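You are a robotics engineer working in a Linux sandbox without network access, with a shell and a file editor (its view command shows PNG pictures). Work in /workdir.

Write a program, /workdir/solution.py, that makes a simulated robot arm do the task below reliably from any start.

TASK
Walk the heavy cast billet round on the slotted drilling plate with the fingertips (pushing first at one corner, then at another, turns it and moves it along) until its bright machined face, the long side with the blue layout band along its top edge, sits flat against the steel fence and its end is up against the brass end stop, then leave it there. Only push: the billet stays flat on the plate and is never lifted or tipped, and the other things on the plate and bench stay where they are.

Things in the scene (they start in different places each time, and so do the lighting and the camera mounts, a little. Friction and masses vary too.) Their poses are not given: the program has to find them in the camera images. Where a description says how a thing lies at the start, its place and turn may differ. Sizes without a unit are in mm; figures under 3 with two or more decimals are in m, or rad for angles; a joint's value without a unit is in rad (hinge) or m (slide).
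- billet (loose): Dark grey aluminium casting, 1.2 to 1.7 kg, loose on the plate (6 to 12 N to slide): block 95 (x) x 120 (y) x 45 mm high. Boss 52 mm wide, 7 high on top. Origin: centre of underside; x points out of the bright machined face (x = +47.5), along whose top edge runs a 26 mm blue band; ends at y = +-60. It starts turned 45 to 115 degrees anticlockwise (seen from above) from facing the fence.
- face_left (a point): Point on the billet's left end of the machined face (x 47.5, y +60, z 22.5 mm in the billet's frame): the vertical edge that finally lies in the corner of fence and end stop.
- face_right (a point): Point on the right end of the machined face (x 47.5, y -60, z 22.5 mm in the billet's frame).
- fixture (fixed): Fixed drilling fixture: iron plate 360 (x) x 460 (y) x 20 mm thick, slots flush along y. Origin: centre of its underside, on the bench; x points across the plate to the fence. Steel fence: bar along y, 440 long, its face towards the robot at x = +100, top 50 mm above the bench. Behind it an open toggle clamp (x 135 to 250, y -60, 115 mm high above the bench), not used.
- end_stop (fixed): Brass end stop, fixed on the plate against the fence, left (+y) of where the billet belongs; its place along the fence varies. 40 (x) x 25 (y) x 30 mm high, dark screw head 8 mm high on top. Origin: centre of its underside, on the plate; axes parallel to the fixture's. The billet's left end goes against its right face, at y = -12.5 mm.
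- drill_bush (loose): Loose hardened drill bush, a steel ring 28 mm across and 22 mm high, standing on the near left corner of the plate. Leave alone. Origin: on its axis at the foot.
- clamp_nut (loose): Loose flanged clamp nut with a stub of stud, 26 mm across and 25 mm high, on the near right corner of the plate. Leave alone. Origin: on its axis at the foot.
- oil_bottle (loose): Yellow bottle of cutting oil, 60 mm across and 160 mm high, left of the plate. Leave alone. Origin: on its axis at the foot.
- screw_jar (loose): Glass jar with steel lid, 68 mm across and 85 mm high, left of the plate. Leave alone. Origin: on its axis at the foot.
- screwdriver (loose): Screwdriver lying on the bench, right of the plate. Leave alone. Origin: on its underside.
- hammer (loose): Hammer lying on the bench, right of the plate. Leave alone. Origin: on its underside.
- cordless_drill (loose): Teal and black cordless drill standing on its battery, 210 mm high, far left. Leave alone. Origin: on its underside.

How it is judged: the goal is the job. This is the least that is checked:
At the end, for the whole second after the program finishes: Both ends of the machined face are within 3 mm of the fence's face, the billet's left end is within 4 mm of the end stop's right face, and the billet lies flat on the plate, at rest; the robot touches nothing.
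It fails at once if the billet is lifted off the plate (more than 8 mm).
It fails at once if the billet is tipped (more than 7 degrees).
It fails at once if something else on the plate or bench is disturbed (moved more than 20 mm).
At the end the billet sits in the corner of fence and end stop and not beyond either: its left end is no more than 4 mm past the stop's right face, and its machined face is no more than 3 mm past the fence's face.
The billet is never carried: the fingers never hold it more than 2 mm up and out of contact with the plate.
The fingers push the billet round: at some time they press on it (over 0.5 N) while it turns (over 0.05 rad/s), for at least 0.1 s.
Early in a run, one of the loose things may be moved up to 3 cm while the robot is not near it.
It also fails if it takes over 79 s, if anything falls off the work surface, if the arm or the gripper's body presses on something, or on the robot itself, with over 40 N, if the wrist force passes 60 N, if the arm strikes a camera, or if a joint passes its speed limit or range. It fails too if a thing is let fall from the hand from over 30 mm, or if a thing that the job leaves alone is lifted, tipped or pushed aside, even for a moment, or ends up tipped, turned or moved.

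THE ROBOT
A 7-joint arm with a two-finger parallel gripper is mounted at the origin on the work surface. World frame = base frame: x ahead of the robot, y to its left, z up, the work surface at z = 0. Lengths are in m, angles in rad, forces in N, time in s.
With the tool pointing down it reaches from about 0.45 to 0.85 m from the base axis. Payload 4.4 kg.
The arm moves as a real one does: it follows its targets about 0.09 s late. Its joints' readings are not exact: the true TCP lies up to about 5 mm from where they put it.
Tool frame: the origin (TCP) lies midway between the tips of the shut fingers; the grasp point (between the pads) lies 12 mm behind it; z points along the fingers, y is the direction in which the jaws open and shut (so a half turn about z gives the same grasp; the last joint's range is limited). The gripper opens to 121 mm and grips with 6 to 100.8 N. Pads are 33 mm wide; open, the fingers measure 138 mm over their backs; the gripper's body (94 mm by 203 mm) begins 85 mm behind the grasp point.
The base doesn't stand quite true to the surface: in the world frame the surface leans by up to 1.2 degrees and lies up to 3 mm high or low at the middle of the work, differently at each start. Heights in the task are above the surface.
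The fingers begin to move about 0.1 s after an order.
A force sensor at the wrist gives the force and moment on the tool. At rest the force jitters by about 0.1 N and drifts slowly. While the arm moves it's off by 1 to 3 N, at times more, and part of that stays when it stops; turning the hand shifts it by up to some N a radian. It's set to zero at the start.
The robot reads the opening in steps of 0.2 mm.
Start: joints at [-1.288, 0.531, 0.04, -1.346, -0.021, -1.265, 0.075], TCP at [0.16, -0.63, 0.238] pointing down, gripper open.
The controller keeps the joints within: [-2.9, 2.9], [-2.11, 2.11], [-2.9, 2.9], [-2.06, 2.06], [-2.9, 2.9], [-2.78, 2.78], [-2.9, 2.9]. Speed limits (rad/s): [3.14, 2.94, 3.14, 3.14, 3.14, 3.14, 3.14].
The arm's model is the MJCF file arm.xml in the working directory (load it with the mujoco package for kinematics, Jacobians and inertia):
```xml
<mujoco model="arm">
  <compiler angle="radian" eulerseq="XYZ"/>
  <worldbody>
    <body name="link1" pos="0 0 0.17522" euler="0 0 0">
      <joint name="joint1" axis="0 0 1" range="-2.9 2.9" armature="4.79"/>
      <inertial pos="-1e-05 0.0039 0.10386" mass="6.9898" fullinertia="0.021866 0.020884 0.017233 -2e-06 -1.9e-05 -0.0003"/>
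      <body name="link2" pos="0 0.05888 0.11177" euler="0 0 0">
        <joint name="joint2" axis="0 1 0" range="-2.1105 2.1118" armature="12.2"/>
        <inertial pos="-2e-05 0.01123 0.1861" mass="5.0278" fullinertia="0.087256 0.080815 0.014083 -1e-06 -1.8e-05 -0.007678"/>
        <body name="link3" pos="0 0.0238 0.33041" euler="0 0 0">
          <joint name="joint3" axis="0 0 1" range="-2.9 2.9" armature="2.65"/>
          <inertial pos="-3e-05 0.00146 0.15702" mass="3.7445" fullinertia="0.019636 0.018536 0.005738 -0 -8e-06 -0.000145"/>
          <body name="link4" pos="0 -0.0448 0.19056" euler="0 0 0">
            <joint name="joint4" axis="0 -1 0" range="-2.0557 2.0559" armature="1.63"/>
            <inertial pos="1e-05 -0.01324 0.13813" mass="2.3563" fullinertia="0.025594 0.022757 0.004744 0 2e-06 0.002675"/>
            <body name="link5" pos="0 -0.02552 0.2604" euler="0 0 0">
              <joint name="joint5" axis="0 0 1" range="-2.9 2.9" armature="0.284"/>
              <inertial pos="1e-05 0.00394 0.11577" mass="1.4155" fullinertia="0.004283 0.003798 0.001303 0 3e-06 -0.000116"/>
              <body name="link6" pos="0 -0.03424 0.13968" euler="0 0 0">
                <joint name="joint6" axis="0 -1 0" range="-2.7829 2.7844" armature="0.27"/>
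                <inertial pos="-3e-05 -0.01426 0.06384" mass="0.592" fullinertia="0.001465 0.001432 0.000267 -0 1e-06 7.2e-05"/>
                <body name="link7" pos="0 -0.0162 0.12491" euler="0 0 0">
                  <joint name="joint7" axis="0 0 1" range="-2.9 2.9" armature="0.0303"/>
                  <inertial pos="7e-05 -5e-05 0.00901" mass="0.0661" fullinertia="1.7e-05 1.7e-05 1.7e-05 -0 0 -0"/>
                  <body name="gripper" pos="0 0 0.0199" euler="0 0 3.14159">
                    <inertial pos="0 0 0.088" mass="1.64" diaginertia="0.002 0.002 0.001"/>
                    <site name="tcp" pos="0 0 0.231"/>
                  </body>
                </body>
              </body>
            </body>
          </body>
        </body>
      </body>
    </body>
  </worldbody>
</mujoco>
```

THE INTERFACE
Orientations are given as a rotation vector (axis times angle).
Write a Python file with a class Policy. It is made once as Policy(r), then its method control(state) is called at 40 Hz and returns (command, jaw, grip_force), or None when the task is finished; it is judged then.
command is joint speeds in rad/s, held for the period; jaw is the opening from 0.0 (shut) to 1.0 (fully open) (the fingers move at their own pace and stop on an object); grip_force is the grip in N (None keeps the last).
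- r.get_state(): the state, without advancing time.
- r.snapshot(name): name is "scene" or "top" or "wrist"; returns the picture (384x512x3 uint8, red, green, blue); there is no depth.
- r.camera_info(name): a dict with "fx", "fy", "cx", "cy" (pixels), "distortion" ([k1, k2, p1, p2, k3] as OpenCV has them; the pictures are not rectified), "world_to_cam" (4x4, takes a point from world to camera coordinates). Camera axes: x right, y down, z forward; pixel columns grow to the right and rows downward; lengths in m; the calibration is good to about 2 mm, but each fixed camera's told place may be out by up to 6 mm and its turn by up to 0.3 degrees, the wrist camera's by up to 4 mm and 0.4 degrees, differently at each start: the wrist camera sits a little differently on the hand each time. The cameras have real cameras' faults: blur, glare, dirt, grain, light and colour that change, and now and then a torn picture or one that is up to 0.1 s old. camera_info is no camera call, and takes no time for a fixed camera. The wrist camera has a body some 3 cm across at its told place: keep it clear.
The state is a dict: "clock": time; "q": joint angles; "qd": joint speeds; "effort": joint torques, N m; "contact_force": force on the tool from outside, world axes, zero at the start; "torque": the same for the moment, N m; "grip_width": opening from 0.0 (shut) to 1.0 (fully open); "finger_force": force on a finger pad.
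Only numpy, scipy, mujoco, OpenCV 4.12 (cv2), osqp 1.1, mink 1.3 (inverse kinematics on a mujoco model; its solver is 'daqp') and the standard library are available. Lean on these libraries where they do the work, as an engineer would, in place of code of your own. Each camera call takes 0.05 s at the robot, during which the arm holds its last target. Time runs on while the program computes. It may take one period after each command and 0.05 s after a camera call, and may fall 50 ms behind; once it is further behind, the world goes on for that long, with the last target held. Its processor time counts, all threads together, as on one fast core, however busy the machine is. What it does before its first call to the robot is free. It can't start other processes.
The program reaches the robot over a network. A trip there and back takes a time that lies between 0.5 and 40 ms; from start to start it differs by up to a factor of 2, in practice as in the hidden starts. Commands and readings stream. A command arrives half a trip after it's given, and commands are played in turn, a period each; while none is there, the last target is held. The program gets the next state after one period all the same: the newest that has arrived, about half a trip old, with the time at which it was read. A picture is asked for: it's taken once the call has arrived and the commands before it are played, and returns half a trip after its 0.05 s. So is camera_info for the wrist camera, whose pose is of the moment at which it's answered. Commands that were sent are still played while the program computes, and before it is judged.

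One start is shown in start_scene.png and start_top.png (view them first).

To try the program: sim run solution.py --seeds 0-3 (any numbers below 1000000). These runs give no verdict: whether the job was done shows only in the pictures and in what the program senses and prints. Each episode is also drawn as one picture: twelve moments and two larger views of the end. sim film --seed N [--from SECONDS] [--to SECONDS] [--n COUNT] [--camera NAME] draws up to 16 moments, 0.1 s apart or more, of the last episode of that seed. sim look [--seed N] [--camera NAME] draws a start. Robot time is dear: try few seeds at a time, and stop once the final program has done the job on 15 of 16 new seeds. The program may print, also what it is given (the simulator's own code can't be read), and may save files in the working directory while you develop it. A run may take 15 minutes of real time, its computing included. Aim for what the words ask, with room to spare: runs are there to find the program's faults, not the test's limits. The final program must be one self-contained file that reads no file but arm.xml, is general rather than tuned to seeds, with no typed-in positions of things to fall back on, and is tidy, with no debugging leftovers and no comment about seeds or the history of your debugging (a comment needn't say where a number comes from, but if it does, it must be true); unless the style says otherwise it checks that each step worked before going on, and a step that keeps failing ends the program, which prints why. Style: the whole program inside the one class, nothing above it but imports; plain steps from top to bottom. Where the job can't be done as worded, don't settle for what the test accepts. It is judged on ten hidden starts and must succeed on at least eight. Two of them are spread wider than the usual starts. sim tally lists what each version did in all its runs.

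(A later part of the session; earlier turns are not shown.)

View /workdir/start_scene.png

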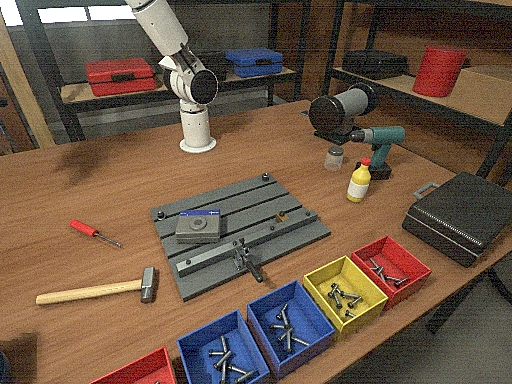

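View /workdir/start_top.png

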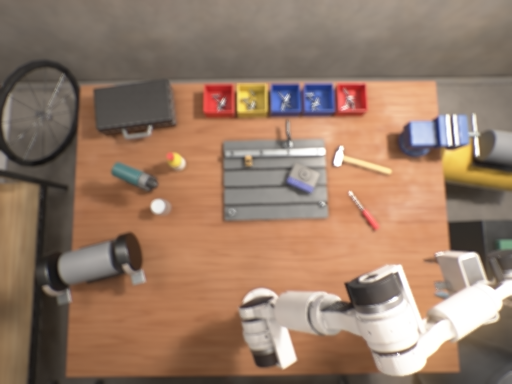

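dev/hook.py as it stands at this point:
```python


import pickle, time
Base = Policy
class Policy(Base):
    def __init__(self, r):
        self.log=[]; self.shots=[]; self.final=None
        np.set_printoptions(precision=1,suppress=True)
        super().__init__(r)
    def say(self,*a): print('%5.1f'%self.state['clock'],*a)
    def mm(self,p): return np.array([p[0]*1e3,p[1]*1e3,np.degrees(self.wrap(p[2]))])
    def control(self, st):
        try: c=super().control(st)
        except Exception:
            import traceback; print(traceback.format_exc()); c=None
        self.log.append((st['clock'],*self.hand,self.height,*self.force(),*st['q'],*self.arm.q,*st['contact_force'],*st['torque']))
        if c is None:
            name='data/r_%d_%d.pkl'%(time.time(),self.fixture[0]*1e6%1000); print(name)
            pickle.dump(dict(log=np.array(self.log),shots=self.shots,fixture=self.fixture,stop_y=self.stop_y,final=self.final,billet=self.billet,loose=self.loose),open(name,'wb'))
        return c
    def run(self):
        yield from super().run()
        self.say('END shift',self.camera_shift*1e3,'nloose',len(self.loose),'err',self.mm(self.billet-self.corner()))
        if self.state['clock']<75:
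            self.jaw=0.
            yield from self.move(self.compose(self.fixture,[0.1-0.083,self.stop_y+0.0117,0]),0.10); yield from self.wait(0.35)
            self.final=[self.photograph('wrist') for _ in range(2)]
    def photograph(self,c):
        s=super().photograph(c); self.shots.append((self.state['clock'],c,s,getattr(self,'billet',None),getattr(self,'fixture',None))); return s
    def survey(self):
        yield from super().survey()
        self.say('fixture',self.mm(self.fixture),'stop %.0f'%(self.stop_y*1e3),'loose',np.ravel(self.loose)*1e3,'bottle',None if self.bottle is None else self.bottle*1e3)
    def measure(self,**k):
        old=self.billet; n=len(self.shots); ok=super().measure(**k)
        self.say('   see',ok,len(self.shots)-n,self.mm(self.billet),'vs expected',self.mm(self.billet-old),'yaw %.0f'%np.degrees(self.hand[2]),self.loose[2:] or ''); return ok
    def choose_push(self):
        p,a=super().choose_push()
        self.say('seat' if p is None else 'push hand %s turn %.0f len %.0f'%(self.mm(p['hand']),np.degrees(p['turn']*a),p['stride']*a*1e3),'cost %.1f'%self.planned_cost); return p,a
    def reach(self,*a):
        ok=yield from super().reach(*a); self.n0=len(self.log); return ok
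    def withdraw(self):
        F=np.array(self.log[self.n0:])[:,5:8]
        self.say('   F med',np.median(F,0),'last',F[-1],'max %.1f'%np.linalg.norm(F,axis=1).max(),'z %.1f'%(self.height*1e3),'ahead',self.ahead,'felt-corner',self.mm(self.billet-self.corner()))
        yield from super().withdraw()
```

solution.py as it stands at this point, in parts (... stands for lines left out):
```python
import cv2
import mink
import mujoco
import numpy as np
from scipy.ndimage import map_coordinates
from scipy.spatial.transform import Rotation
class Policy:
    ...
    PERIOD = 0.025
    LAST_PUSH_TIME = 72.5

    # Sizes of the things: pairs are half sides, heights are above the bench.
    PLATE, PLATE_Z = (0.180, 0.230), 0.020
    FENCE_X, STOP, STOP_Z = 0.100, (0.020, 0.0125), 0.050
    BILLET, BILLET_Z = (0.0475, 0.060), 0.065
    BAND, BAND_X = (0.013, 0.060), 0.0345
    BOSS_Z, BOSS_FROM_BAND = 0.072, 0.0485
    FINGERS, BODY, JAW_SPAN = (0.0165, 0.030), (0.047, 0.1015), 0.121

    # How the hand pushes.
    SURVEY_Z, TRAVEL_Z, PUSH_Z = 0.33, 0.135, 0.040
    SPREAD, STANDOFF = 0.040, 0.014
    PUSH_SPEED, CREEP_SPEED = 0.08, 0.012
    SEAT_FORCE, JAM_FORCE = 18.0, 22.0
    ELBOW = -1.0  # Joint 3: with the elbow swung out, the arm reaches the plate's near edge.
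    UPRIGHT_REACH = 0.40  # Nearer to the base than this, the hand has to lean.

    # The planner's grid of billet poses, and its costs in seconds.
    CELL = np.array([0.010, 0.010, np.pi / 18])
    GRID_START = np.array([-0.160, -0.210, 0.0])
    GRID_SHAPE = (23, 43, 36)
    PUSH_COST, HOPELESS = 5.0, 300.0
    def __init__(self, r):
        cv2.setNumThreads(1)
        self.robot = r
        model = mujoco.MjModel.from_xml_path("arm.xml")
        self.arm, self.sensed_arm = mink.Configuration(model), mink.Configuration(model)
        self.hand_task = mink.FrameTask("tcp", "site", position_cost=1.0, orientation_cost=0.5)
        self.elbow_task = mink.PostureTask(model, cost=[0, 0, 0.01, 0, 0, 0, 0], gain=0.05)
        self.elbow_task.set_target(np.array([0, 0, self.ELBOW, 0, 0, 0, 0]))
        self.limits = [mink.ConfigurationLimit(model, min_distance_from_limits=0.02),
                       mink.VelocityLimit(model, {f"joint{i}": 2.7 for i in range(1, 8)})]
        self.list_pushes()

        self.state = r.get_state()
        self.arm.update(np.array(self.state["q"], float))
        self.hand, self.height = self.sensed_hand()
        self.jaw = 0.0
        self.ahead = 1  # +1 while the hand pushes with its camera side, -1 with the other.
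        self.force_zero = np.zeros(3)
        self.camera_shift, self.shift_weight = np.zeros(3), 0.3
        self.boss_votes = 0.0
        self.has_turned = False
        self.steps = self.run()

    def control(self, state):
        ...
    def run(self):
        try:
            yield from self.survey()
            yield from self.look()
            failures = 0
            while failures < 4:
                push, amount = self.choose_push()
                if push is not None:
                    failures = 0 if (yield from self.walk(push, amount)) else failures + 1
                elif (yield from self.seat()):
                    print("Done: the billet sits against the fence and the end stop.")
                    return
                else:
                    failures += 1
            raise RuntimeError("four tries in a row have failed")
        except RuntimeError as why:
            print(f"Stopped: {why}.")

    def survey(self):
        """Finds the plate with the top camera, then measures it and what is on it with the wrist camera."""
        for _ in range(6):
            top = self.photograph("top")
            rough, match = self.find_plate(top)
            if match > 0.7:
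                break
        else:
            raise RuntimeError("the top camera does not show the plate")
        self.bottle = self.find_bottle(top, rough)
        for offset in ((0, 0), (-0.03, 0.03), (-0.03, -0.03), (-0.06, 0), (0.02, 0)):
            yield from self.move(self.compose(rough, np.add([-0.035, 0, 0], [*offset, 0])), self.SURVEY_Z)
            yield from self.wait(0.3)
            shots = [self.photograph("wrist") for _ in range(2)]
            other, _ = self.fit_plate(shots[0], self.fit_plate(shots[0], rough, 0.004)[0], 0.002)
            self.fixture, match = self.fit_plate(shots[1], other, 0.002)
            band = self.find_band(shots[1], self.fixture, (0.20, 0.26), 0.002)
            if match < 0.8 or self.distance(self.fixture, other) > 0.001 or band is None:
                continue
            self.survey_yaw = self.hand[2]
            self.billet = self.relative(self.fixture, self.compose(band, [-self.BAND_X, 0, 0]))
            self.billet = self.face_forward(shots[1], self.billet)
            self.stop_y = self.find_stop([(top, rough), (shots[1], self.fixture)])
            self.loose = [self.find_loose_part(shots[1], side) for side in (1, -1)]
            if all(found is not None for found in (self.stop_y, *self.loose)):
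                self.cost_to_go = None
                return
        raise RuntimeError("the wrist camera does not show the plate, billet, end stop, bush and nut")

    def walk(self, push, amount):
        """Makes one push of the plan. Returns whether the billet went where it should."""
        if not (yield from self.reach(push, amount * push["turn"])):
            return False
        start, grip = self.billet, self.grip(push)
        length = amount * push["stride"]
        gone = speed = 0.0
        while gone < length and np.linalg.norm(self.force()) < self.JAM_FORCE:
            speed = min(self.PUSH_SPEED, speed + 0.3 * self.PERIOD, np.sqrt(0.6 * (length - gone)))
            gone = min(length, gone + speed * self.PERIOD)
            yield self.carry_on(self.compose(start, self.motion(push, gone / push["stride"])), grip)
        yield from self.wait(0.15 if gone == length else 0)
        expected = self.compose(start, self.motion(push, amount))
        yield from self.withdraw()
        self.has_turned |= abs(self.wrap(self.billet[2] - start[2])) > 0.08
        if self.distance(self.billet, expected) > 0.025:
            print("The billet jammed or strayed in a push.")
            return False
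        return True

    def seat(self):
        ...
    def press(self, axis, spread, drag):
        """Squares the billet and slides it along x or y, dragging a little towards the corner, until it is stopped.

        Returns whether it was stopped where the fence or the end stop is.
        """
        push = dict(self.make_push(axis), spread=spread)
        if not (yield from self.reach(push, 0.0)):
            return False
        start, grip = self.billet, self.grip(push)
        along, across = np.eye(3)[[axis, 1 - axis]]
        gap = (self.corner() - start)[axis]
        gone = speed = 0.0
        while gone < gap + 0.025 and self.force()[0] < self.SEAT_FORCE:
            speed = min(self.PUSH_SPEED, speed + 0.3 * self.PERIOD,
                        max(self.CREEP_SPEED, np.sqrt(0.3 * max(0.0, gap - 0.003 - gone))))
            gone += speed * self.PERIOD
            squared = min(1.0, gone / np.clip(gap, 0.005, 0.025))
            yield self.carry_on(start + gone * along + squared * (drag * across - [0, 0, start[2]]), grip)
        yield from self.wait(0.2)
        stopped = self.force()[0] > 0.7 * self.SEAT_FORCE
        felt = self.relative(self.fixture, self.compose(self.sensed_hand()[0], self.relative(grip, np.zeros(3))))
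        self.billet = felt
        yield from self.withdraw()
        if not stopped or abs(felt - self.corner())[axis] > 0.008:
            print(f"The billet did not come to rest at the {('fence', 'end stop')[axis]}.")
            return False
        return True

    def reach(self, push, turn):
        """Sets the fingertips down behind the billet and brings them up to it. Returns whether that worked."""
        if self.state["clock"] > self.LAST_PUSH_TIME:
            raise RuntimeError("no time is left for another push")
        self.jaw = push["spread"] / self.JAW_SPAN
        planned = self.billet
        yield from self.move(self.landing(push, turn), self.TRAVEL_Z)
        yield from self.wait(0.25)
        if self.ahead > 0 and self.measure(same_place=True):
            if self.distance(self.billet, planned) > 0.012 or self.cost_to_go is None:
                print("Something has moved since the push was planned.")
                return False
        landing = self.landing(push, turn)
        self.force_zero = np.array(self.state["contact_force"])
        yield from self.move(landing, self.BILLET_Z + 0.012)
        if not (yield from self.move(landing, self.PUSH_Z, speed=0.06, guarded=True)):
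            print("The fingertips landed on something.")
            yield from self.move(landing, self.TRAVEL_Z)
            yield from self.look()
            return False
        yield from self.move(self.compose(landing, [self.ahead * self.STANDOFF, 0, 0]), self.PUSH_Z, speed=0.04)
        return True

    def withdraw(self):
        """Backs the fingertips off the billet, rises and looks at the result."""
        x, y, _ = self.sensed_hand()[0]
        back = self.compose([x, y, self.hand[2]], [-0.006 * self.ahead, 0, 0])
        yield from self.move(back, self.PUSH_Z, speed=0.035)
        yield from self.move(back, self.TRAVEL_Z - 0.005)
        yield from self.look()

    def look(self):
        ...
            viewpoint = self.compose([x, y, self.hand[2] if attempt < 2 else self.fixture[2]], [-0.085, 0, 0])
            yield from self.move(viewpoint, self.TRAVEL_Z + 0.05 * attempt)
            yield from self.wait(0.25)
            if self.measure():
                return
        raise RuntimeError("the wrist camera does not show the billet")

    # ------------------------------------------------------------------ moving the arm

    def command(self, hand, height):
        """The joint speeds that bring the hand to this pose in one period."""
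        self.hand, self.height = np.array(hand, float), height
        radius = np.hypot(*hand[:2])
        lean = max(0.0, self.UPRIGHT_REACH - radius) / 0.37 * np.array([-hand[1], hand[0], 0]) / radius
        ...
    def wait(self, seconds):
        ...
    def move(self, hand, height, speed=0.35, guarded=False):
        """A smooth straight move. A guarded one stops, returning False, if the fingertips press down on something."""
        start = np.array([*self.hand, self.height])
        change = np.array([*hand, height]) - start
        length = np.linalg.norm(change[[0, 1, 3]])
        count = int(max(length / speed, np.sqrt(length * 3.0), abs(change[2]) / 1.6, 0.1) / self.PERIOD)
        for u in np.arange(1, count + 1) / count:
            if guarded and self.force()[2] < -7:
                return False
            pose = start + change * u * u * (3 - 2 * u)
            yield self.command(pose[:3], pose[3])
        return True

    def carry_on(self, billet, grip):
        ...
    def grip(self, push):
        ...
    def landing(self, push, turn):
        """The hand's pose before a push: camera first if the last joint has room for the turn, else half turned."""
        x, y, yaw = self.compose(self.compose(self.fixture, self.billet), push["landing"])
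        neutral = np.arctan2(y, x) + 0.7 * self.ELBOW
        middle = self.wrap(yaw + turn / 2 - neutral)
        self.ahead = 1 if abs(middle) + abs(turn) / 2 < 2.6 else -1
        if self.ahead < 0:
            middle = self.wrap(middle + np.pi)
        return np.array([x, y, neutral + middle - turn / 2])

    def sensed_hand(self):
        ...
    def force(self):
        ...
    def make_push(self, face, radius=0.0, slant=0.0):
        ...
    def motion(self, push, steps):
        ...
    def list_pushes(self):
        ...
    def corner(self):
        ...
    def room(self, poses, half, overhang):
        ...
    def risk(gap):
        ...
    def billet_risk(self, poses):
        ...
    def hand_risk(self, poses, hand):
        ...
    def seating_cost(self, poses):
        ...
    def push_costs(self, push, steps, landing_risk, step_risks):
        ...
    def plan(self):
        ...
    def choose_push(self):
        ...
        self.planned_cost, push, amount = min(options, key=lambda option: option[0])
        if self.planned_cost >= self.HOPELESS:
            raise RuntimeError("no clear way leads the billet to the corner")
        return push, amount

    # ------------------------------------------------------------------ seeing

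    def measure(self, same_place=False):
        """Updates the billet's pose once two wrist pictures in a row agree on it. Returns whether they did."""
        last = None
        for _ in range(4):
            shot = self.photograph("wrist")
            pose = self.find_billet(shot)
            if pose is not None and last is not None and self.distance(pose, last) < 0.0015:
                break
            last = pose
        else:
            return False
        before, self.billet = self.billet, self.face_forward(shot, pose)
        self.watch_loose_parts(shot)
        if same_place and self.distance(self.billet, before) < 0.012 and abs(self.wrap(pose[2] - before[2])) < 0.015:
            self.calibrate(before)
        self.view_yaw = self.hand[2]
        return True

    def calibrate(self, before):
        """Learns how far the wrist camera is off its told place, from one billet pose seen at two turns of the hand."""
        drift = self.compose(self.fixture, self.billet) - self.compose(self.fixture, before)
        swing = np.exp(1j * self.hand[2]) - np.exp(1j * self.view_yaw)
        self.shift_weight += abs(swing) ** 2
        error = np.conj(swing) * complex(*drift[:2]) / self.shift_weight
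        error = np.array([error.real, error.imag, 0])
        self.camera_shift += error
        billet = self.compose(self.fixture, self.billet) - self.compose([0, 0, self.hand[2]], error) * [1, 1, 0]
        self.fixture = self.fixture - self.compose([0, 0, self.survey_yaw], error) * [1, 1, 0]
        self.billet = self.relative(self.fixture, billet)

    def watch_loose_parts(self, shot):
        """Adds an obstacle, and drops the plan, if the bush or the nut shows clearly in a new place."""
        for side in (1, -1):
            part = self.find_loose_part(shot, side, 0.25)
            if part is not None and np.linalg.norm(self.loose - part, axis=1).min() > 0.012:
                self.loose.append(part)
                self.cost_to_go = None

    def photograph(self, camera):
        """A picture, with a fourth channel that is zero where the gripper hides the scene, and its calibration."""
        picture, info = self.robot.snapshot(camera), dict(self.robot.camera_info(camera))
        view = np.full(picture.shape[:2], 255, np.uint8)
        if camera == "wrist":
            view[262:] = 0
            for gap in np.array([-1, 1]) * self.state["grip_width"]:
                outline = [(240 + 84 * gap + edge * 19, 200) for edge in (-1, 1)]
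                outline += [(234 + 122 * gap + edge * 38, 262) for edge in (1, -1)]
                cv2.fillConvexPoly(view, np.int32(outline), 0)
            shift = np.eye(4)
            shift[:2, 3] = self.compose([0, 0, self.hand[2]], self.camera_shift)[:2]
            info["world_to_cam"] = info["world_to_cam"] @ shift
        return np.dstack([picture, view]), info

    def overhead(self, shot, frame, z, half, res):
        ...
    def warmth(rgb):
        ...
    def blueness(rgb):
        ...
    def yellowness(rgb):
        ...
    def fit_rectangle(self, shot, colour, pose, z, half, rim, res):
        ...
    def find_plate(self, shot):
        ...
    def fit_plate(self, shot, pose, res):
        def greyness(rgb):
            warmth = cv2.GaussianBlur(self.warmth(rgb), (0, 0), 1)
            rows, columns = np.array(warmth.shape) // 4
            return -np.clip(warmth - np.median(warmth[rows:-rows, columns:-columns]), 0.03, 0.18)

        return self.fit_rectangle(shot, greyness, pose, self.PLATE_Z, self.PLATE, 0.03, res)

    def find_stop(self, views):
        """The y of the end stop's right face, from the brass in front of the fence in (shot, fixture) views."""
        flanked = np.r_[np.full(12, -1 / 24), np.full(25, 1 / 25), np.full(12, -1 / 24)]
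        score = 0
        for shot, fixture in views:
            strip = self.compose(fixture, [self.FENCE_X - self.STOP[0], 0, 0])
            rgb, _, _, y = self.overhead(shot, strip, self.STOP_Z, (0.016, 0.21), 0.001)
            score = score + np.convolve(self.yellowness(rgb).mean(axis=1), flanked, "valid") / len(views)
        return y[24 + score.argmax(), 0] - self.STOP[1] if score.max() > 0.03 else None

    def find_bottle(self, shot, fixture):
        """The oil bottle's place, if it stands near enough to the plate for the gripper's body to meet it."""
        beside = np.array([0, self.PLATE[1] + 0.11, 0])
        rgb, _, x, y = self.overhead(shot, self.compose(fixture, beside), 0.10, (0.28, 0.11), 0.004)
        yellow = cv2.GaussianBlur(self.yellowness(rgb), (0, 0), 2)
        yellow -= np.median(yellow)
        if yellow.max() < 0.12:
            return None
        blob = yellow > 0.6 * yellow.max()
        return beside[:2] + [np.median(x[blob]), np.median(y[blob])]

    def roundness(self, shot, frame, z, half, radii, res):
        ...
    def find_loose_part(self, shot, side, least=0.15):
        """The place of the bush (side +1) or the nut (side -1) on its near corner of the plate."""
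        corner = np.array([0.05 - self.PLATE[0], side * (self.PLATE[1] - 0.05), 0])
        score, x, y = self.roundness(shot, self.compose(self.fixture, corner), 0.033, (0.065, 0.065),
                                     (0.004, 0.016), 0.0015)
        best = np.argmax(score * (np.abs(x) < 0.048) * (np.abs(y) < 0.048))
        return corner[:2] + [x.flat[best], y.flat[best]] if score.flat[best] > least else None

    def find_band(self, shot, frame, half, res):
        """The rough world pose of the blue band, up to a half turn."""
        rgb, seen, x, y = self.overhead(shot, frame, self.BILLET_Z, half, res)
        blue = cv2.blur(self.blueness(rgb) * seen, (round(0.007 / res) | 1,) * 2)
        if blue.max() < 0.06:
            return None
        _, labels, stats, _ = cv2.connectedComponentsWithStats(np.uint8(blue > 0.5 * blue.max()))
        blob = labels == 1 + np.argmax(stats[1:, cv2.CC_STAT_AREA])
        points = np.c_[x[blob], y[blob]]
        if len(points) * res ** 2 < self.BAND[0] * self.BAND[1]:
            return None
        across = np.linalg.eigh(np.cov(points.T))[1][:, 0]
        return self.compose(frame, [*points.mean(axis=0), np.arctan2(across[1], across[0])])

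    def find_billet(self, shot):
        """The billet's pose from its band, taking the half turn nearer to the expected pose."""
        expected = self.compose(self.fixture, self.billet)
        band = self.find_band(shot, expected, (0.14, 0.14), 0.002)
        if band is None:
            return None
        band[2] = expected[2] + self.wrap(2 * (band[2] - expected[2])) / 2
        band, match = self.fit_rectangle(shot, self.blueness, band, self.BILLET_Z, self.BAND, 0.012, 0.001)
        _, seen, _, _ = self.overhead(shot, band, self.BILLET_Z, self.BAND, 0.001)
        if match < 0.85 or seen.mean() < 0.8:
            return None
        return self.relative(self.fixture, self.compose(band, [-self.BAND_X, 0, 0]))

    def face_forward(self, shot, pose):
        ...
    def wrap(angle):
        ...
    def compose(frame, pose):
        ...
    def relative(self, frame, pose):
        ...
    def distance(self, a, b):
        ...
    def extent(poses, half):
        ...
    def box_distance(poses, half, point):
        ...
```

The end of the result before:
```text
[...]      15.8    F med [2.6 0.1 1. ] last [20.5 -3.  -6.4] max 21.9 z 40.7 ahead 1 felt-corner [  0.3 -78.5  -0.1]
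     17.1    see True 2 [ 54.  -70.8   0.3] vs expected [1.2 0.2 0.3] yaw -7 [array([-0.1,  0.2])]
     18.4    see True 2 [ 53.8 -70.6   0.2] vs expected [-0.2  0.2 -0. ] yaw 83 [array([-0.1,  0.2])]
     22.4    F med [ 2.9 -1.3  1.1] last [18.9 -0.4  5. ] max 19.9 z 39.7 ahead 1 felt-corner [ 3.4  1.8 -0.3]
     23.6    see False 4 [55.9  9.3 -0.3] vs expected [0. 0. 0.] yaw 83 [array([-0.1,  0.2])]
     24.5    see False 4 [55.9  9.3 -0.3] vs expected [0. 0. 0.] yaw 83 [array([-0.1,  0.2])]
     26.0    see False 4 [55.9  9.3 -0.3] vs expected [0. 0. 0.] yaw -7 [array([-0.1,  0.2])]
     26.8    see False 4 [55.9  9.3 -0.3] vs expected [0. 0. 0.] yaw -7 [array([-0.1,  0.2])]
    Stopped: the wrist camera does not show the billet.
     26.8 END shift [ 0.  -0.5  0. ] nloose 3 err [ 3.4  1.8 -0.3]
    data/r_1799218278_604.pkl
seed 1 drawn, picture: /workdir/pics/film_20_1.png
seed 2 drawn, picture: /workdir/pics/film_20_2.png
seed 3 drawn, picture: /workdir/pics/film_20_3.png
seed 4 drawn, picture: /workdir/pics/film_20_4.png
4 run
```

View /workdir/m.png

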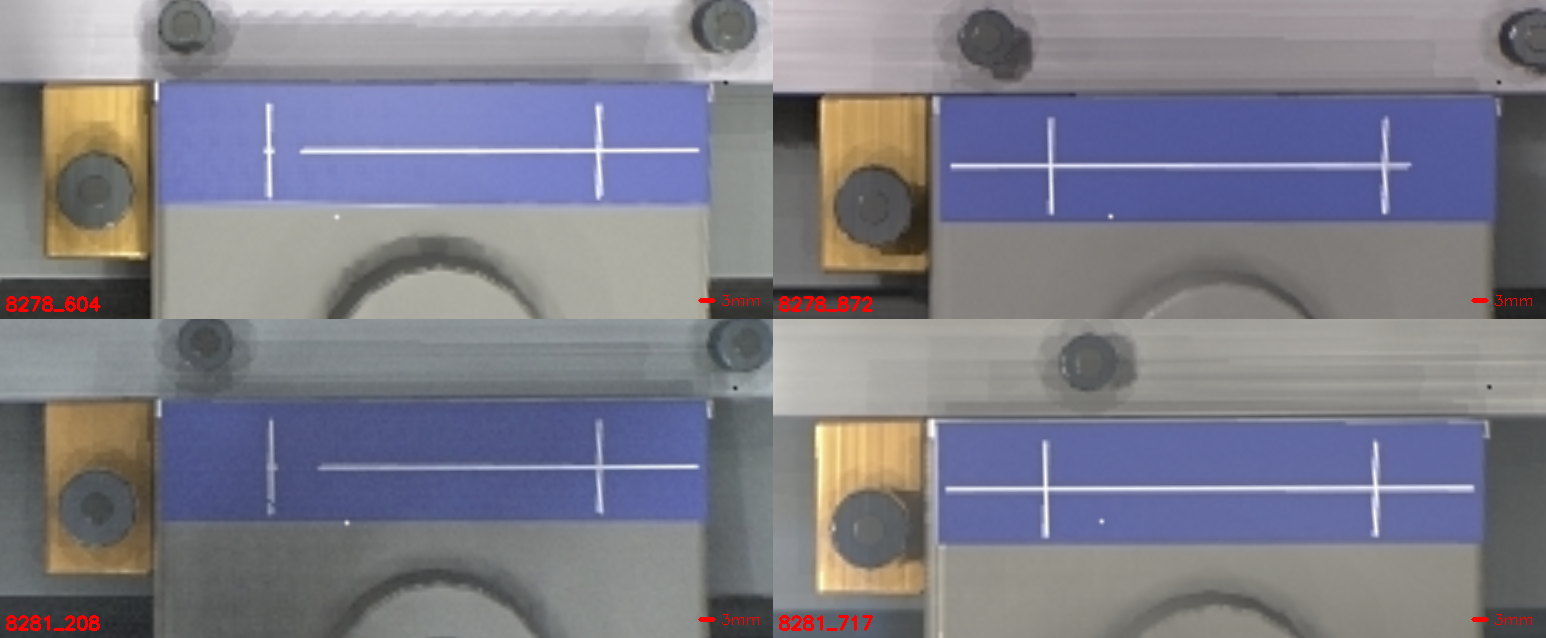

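```bash
cd /workdir; python - <<'EOF'
s=open('solution.py').read()
s=s.replace('''        expected = self.compose(self.fixture, self.billet)
        band = self.find_band(shot, expected, (0.14''','''        def paint(rgb):
            blue = self.blueness(rgb)
            return np.clip(blue / max(float(np.percentile(blue, 80)), 0.05), 0.25, 0.75)

        expected = self.compose(self.fixture, self.billet)
        band = self.find_band(shot, expected, (0.14''').replace('self.fit_rectangle(shot, self.blueness, band','self.fit_rectangle(shot, paint, band')
open('solution.py','w').write(s)
EOF
cat > dev/t2.py <<'EOF'
import sys,pickle,glob,numpy as np,cv2
sys.path.insert(0,'.'); from solution import Policy
np.set_printoptions(precision=1,suppress=True,linewidth=160)
P=Policy.__new__(Policy); out=[]
fit=P.fit_rectangle
def spy(*a):
    r=fit(*a); P.m=r[1]; return r
P.fit_rectangle=spy
mm=lambda p: np.array([p[0]*1e3,p[1]*1e3,np.degrees(P.wrap(p[2]))])
for f in sorted(glob.glob('data/r_*'))[-4:]:
    D=pickle.load(open(f,'rb')); print(f,np.array(D['loose'])*1e3); last=-9
    for t,c,shot,b,fx in D['shots']:
        if c!='wrist' or b is None or t-last<0.3: continue
        last=t; P.billet=b;P.fixture=fx; p=P.find_billet(shot)
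        L=[P.find_loose_part(shot,s,0.25) for s in (1,-1)]
        print('%.1f'%t,None if p is None else mm(p),'%.3f'%P.m,[None if l is None else l*1e3 for l in L])
        for l,s in zip(L,(1,-1)):
            if l is not None:
                rgb,seen,x,y=P.overhead(shot,P.compose(fx,[-.13,s*.18,0]),.033,(.065,.065),.0007); im=(rgb*(0.5+0.5*seen[...,None])).astype('u1')[...,::-1].copy()
                cv2.circle(im,(int(93+(l[0]+.13)/.0007),int(93+(l[1]-s*.18)/.0007)),20,(0,0,255)); out.append(im)
while len(out)%8: out.append(out[0]*0)
cv2.imwrite('m.png',np.vstack([np.hstack(out[i:i+8]) for i in range(0,len(out),8)]))
EOF
python dev/t2.py
```

View /workdir/m.png

```text
data/r_1799218278_604.pkl [[-142.   208.5]
 [-116.5 -178.5]
 [-137.5  189. ]]
3.6 [-86.2 -20.3 -76. ] 0.982 [array([-140.5,  211.5]), array([-121. , -178.5])]
5.4 [-86.8 -19.8 -75.9] 0.982 [None, None]
10.3 [-22.1 -71.8   0. ] 0.987 [array([-137.5,  189. ]), array([-118., -180.])]
10.9 [-22.  -71.2   0. ] 0.984 [array([-136.,  189.]), array([-118., -180.])]
12.1 [-22.1 -71.3   0.1] 0.985 [None, array([-118. , -178.5])]
17.1 [ 53.8 -70.7   0.2] 0.984 [None, None]
18.4 [ 53.5 -70.3   0.3] 0.982 [None, array([-115. , -178.5])]
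23.6 [53.9  9.   0.1] 0.976 [None, None]
24.5 [53.5  8.5  0.1] 0.979 [None, None]
26.0 [54.3  8.1  0.2] 0.973 [array([-143.5,  208.5]), array([-115. , -178.5])]
26.8 [53.7  8.1 -0.1] 0.977 [array([-143.5,  208.5]), array([-116.5, -178.5])]
28.2 [54.5  8.7 -0.1] 0.983 [None, None]
data/r_1799218278_872.pkl [[-143.5  201. ]
 [-148.  -192. ]
 [-142.   180. ]]
3.4 [-69.  -63.2 -66.7] 0.987 [array([-142. ,  178.5]), array([-146.5, -192. ])]
5.1 [-69.3 -62.3 -66.9] 0.986 [None, array([-148., -192.])]
9.8 [  -9.4 -104.9   -0.4] 0.968 [None, array([-149.5, -193.5])]
10.3 [  -9.4 -104.4   -0.4] 0.981 [None, array([-148. , -193.5])]
15.0 [  51.  -104.2   -0. ] 0.986 [None, None]
22.3 [51.  10.5 -0.2] 0.983 [None, None]
23.6 [51.3 11.3 -0.1] 0.985 [None, None]
27.4 [51.3 11.2 -0. ] 0.985 [None, None]
28.2 [50.8 10.7 -0.1] 0.986 [array([-128.5,  190.5]), None]
29.1 [50.6 10.5 -0.1] 0.988 [array([-145.,  201.]), array([-145. , -190.5])]
30.0 [50.6 10.2 -0.1] 0.991 [array([-145.,  201.]), array([-148., -192.])]
31.4 [51.  10.2 -0.1] 0.984 [None, None]
data/r_1799218281_208.pkl [[-146.5  208.5]
 [-148.  -196.5]]
3.7 [  -6.4 -132.1  174.2] 0.992 [None, array([-149.5, -196.5])]
11.0 [-60.2 -57.5 -99.9] 0.990 [array([-145. ,  214.5]), array([-149.5, -199.5])]
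12.4 [ -55.4  -57.8 -100. ] 0.990 [None, None]
17.9 [   3.8 -137.3   -0.2] 0.991 [None, array([-137.5, -207. ])]
18.4 [   4.1 -136.9   -0.2] 0.990 [None, None]
23.0 [  53.8 -136.6   -0. ] 0.989 [None, None]
30.8 [54.4 10.8 -0.1] 0.987 [None, None]
32.1 [54.3 11.8 -0.2] 0.988 [None, None]
35.6 [54.4 11.8 -0. ] 0.988 [None, None]
36.6 [54.8 11.4 -0.1] 0.990 [None, None]
data/r_1799218281_717.pkl [[-145.   202.5]
 [-121.  -187.5]
 [-142.   172.5]]
3.6 [ -22.2   -0.7 -146.2] 0.979 [array([-145.,  207.]), array([-118., -183.])]
6.2 [ -18.3    5.9 -146. ] 0.979 [array([-140.5,  213. ]), None]
10.6 [-52.2 -54.  -90.2] 0.984 [None, None]
11.9 [-52.8 -54.7 -90.2] 0.978 [array([-142. ,  172.5]), array([-121. , -187.5])]
13.1 [-52.6 -54.8 -90.2] 0.980 [array([-142. ,  172.5]), array([-121. , -187.5])]
18.2 [13.1  8.3 -0.4] 0.985 [None, None]
19.6 [13.1  8.4 -0.5] 0.985 [None, array([-116.5, -183. ])]
23.9 [50.5  8.2  0. ] 0.981 [None, None]
25.3 [50.6  7.9  0. ] 0.986 [None, None]
29.7 [50.6 34.6  0. ] 0.986 [None, None]
30.6 [50.4 33.9  0.1] 0.985 [None, None]
31.9 [50.8 34.7 -0. ] 0.980 [None, None]
35.4 [50.5 34.9 -0. ] 0.980 [None, None]
36.4 [50.1 34.6  0.1] 0.980 [None, None]
```

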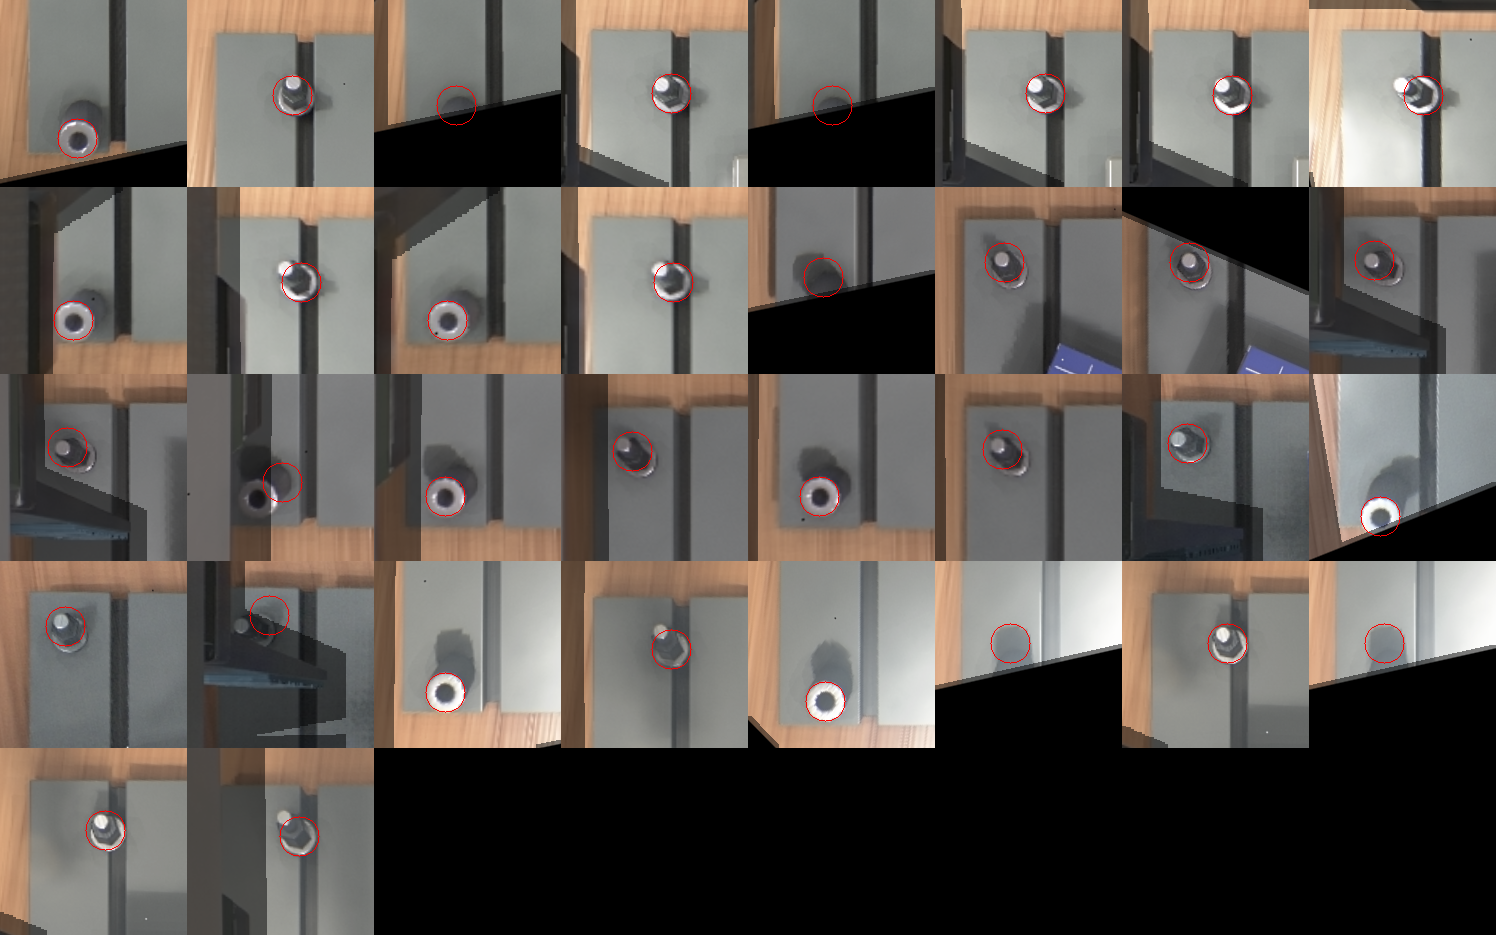

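```bash
cd /workdir; python - <<'EOF'
s=open('solution.py').read()
def rep(a,b,n=1):
    global s
    assert s.count(a)==n,(a,s.count(a)); s=s.replace(a,b)
def between(a,b,new):
    global s
    i=s.index(a); j=s.index(b,i); s=s[:i]+new+s[j:]
rep('''            yield from self.look()
            failures = 0''','''            yield from self.look(self.hand[2])
            failures = 0''')
between('        for _ in range(6):\n            top','        self.bottle =','''        last = None
        for _ in range(8):
            top = self.photograph("top")
            rough, match = self.find_plate(top)
            if match > 0.7 and last is not None and self.distance(rough, last) < 0.004:
                break
            last = rough
        else:
            raise RuntimeError("the top camera does not show the plate")
''')
rep('self.find_band(shots[1], self.fixture, (0.20, 0.26), 0.002)','self.find_band(shots[1])')
rep('self.survey_yaw = self.hand[2]','self.survey_yaw = self.view_yaw = self.hand[2]')
rep('self.find_stop([(top, rough), (shots[1], self.fixture)])','self.find_stop(shots[1], top, rough)')
rep('''                self.cost_to_go = None
                return
        raise''','''                return
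        raise''')
rep('''        self.has_turned = False
''','''        self.has_turned = False
        self.cost_to_go = None
''')
between('        gone = speed = 0.0\n        while gone < gap','    def reach(','''        gone, speed, track, stopped = 0.0, 0.0, [], False
        while not stopped and gone < gap + 0.030 and self.force()[0] < self.JAM_FORCE:
            speed = min(self.PUSH_SPEED, speed + 0.3 * self.PERIOD,
                        max(self.CREEP_SPEED, np.sqrt(0.3 * max(0.0, gap - 0.003 - gone))))
            gone += speed * self.PERIOD
            squared = min(1.0, gone / np.clip(gap, 0.005, 0.025))
            yield self.carry_on(start + gone * along + squared * (drag * across - [0, 0, start[2]]), grip)
            felt = self.compose(self.relative(self.fixture, self.sensed_hand()[0]), self.relative(grip, np.zeros(3)))
            track.append(felt[axis])
            stopped = self.force()[0] > self.SEAT_FORCE and np.ptp(track[-8:]) < 0.0008
        yield from self.withdraw()
        if not stopped or abs(track[-1] - self.corner()[axis]) > 0.008:
            print(f"The billet did not come to rest at the {('fence', 'end stop')[axis]}.")
            return False
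        return True

''')
between('        yield from self.move(self.landing(push, turn), self.TRAVEL_Z)','        yield from self.move(landing, self.BILLET_Z','''        yield from self.look(self.landing(push, turn)[2], same_place=True)
        if self.distance(self.billet, planned) > 0.012 or self.cost_to_go is None:
            print("Something has moved since the push was planned.")
            return False
        landing = self.landing(push, turn, self.ahead)
        yield from self.move(landing, self.TRAVEL_Z)
        self.force_zero = np.array(self.state["contact_force"])
''')
rep('''        landing = self.landing(push, turn, self.ahead)
        yield from self.move(landing, self.TRAVEL_Z)
        self.force_zero = np.array(self.state["contact_force"])
''','''        self.force_zero = np.array(self.state["contact_force"])
        landing = self.landing(push, turn)
        yield from self.move(landing, self.TRAVEL_Z)
''')
rep('''            yield from self.look()
            return False''','''            yield from self.look(self.hand[2])
            return False''')
between('        yield from self.move(back, self.PUSH_Z, speed=0.035)','    # ------------------------------------------------------------------ moving','''        yield from self.move(back, self.PUSH_Z)
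        yield from self.wait(0.1)
        yield from self.move(back, self.TRAVEL_Z)
        yield from self.look(self.hand[2])

    def look(self, yaw, same_place=False):
        """Measures the billet with the hand at this yaw or, failing that, from higher up and other sides."""
        for attempt in range(5):
            x, y, _ = self.compose(self.fixture, self.billet)
            viewpoint = self.compose([x, y, (yaw, yaw, 0.0, -1.5, 0.0)[attempt]], [-0.085, 0, 0])
            yield from self.move(viewpoint, self.TRAVEL_Z + 0.04 * attempt)
            yield from self.wait(0.25)
            if self.measure(same_place):
                return
        raise RuntimeError("the wrist camera does not show the billet")

''')
rep('SEAT_FORCE, JAM_FORCE = 18.0, 22.0','SEAT_FORCE, JAM_FORCE = 18.0, 25.0')
rep('abs(change[2]) / 1.6','abs(change[2]) / 1.4')
rep('abs(turn) / 2 < 2.6','abs(turn) / 2 < 2.45')
rep('def measure(self, same_place=False):','def measure(self, same_place):')
rep('''        if same_place and self.distance(self.billet, before) < 0.012 and abs(self.wrap(pose[2] - before[2])) < 0.015:
''','''        if same_place:
''')
rep('''        self.shift_weight += abs(swing) ** 2
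''','''        if np.hypot(*drift[:2]) > 0.002 + 0.006 * abs(swing) or abs(self.wrap(drift[2])) > 0.015:
            return
        self.shift_weight += abs(swing) ** 2
''')
between('    def watch_loose_parts','    def photograph','''    def watch_loose_parts(self, shot):
        """Adds an obstacle, and drops the plan, if the bush or the nut has clearly gone to a new place."""
        for side, first_place in zip((1, -1), self.loose):
            _, seen, _, _ = self.overhead(shot, self.compose(self.fixture, [*first_place, 0]), self.LOOSE_Z[side],
                                          (0.02, 0.02), 0.002)
            part = self.find_loose_part(shot, side, 0.25) if seen.all() else None
            if part is not None and np.linalg.norm(self.loose - part, axis=1).min() > 0.010:
                self.loose.append(part)
                self.cost_to_go = None

''')
rep('''    FINGERS, BODY''','''    LOOSE_Z = {1: 0.042, -1: 0.028}  # Where the bush (left) and the nut (right) look roundest.
    FINGERS, BODY''')
between('    def find_stop','    def find_bottle','''    def find_stop(self, shot, top, top_fixture):
        """The y of the end stop's right face: found by its brass in both cameras, then centred on its screw head."""
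        flanked = np.r_[np.full(12, -1 / 24), np.full(25, 1 / 25), np.full(12, -1 / 24)]
        stop_x, brass = self.FENCE_X - self.STOP[0], 0
        for view, fixture in ((shot, self.fixture), (top, top_fixture)):
            rgb, _, _, y = self.overhead(view, self.compose(fixture, [stop_x, 0, 0]), self.STOP_Z, (0.016, 0.21), 0.001)
            brass = brass + np.convolve(self.yellowness(rgb).mean(axis=1), flanked, "valid")
        if brass.max() < 0.05:
            return None
        centre = y[len(flanked) // 2 + brass.argmax(), 0]
        score, x, y = self.roundness(shot, self.compose(self.fixture, [stop_x, centre, 0]), self.STOP_Z + 0.006,
                                     (0.025, 0.035), (0.006, 0.010), 0.001)
        best = np.argmax(score * (np.abs(x) < 0.008) * (np.abs(y) < 0.018))
        return centre + (y.flat[best] if score.flat[best] > 0.25 else 0.0) - self.STOP[1]

''')
between('        score, x, y = self.roundness(shot, self.compose(self.fixture, corner)','    def find_band','''        score, x, y = self.roundness(shot, self.compose(self.fixture, corner), self.LOOSE_Z[side], (0.075, 0.075),
                                     (0.004, 0.016), 0.0015)
        places = np.array([corner[0] + x, corner[1] + y])
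        possible = ((-places[0] < self.PLATE[0] - 0.004) & (side * places[1] < self.PLATE[1] - 0.004)
                    & (self.box_distance(self.billet, self.BILLET, places) > 0.012) & (np.hypot(x, y) < 0.065))
        best = np.argmax(score * possible)
        return places.reshape(2, -1)[:, best] if score.flat[best] > least else None

''')
rep('''    def find_band(self, shot, frame, half, res):
        """The rough world pose of the blue band, up to a half turn."""
        rgb, seen, x, y = self.overhead(shot, frame, self.BILLET_Z, half, res)
        blue = cv2.blur(self.blueness(rgb) * seen, (round(0.007 / res) | 1,) * 2)''','''    def find_band(self, shot):
        """The rough world pose of the blue band, up to a half turn, searched for on this side of the fence."""
        frame, res = self.compose(self.fixture, [-0.05, 0, 0]), 0.002
        rgb, seen, x, y = self.overhead(shot, frame, self.BILLET_Z, (0.16, 0.26), res)
        blue = cv2.blur(self.blueness(rgb) * seen, (5, 5))''')
rep('self.find_band(shot, expected, (0.14, 0.14), 0.002)','self.find_band(shot)')
open('solution.py','w').write(s)
h=open('dev/hook.py').read()
h=h.replace('def measure(self,**k):','def measure(self,*k):').replace('measure(**k)','measure(*k)').replace("self.loose[2:] or ''","np.array(self.loose[2:])*1e3 if self.loose[2:] else ''")
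h=h.replace("'felt-corner',self.mm(self.billet-self.corner())","'cmd-corner',self.mm(self.billet-self.corner())")
open('dev/hook.py','w').write(h)
EOF
cat > dev/t3.py <<'EOF'
import sys,pickle,glob,numpy as np,cv2
sys.path.insert(0,'.'); from solution import Policy
np.set_printoptions(precision=2,suppress=True,linewidth=160)
P=Policy.__new__(Policy); P.boss_votes=0
D=[pickle.load(open(f,'rb'))[0] for f in sorted(glob.glob('data/v_*'))]
E=pickle.load(open(sorted(glob.glob('data/ex_*'))[0],'rb'))[0]
D.append([E[0],E[1],E[2],E[3],E[5],E[5],E[9]])
def S(s):
    a=np.full((384,512),255,np.uint8)
    if s['name']=='wrist': a[262:]=0; cv2.fillConvexPoly(a,np.array([[222,200],[258,200],[275,262],[200,262]]),0)
    return np.dstack([s['im'],a]),s['info']
rd=P.roundness
def spy(*a):
    r=rd(*a); P.last=r; return r
P.roundness=spy
for d in D:
    top=S(d[0]); w=S(d[4]); p,_=P.find_plate(top); P.fixture=P.fit_plate(w,P.fit_plate(w,p,.004)[0],.002)[0]
    b=P.find_band(w); P.boss_votes=0; P.billet=P.face_forward(w,P.relative(P.fixture,P.compose(b,[-P.BAND_X,0,0])))
    y=P.find_stop(w,top,p); sc,X,Y=P.last; i=np.argmax(sc*(abs(X)<.008)*(abs(Y)<.018))
    o=[]
    for s in (1,-1):
        l=P.find_loose_part(w,s); o+=[None if l is None else l*1e3,P.last[0].max().round(2)]
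    bt=P.find_bottle(top,p)
    print('stop %.1f'%(y*1e3+12.5),'screw %.2f %.0f %.0f'%(sc.flat[i],X.flat[i]*1e3,Y.flat[i]*1e3),*o,'bottle',None if bt is None else bt*1e3,'votes %.2f'%P.boss_votes)
EOF
python dev/t3.py
(time (for s in $(seq 20 99); do sim look --seed $s --camera top; done > looks.txt)) 2>&1 | grep real; tail -1 looks.txt
```

```text
stop 81.0 screw 0.63 -3 1 [-139.  204.] 0.85 [-122.5 -181.5] 0.3 bottle [-216.  436.] votes 0.44
stop 85.0 screw 0.68 -6 0 [-142.   196.5] 0.78 [-148. -192.] 0.41 bottle None votes 0.40
stop 84.0 screw 0.58 -2 1 [-143.5  205.5] 0.88 [-154.  -202.5] 0.32 bottle [108. 422.] votes 0.46
stop 107.0 screw 0.67 -5 0 [-140.5  199.5] 0.79 [-121. -189.] 0.34 bottle [ 12. 448.] votes 0.15
stop 102.0 screw 0.57 -1 2 [-155.5  213. ] 0.84 [-155.5 -205.5] 0.38 bottle [ 44. 372.] votes 0.35
stop 78.0 screw 0.66 -4 1 [-139.   208.5] 0.72 [-143.5 -196.5] 0.38 bottle [-176.  376.] votes 0.41
stop 82.0 screw 0.54 -4 0 [-148.  186.] 0.84 [-146.5 -193.5] 0.32 bottle [104. 388.] votes 0.35
stop 120.0 screw 0.60 -6 2 [-149.5  193.5] 0.8 [-125.5 -190.5] 0.37 bottle [ 92. 360.] votes 0.26
stop 60.0 screw 0.71 -2 1 [-136.  204.] 0.85 [-154. -192.] 0.29 bottle [-152.  364.] votes 0.35
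stop 124.0 screw 0.62 -2 0 [-152.5  207. ] 0.8 [-146.5 -192. ] 0.39 bottle [-92. 444.] votes 0.39
stop 126.0 screw 0.54 -6 4 [-131.5  186. ] 0.86 [-133.  -193.5] 0.28 bottle [-192.  308.] votes 0.36
stop 68.0 screw 0.63 -5 0 [-151.   187.5] 0.76 [-115. -219.] 0.18 bottle [-84. 284.] votes 0.47
real	2m38.270s
picture: /workdir/pics/look_88.png
Traceback (most recent call last):
  File "/workdir/dev/t3.py", line 18, in <module>
    b=P.find_band(w); P.boss_votes=0; P.billet=P.face_forward(w,P.relative(P.fixture,P.compose(b,[-P.BAND_X,0,0])))
                                                                                     ~~~~~~~~~^^^^^^^^^^^^^^^^^^^
  File "/workdir/solution.py", line 631, in compose
    (x, y, a), (u, v, b) = (np.moveaxis(np.asarray(p, float), -1, 0) for p in (frame, pose))
    ^^^^^^^^^^^^^^^^^^^^
  File "/workdir/solution.py", line 631, in <genexpr>
    (x, y, a), (u, v, b) = (np.moveaxis(np.asarray(p, float), -1, 0) for p in (frame, pose))
                            ~~~~~~~~~~~^^^^^^^^^^^^^^^^^^^^^^^^^^^^^
numpy.exceptions.AxisError: source: axis -1 is out of bounds for array of dimension 0
```

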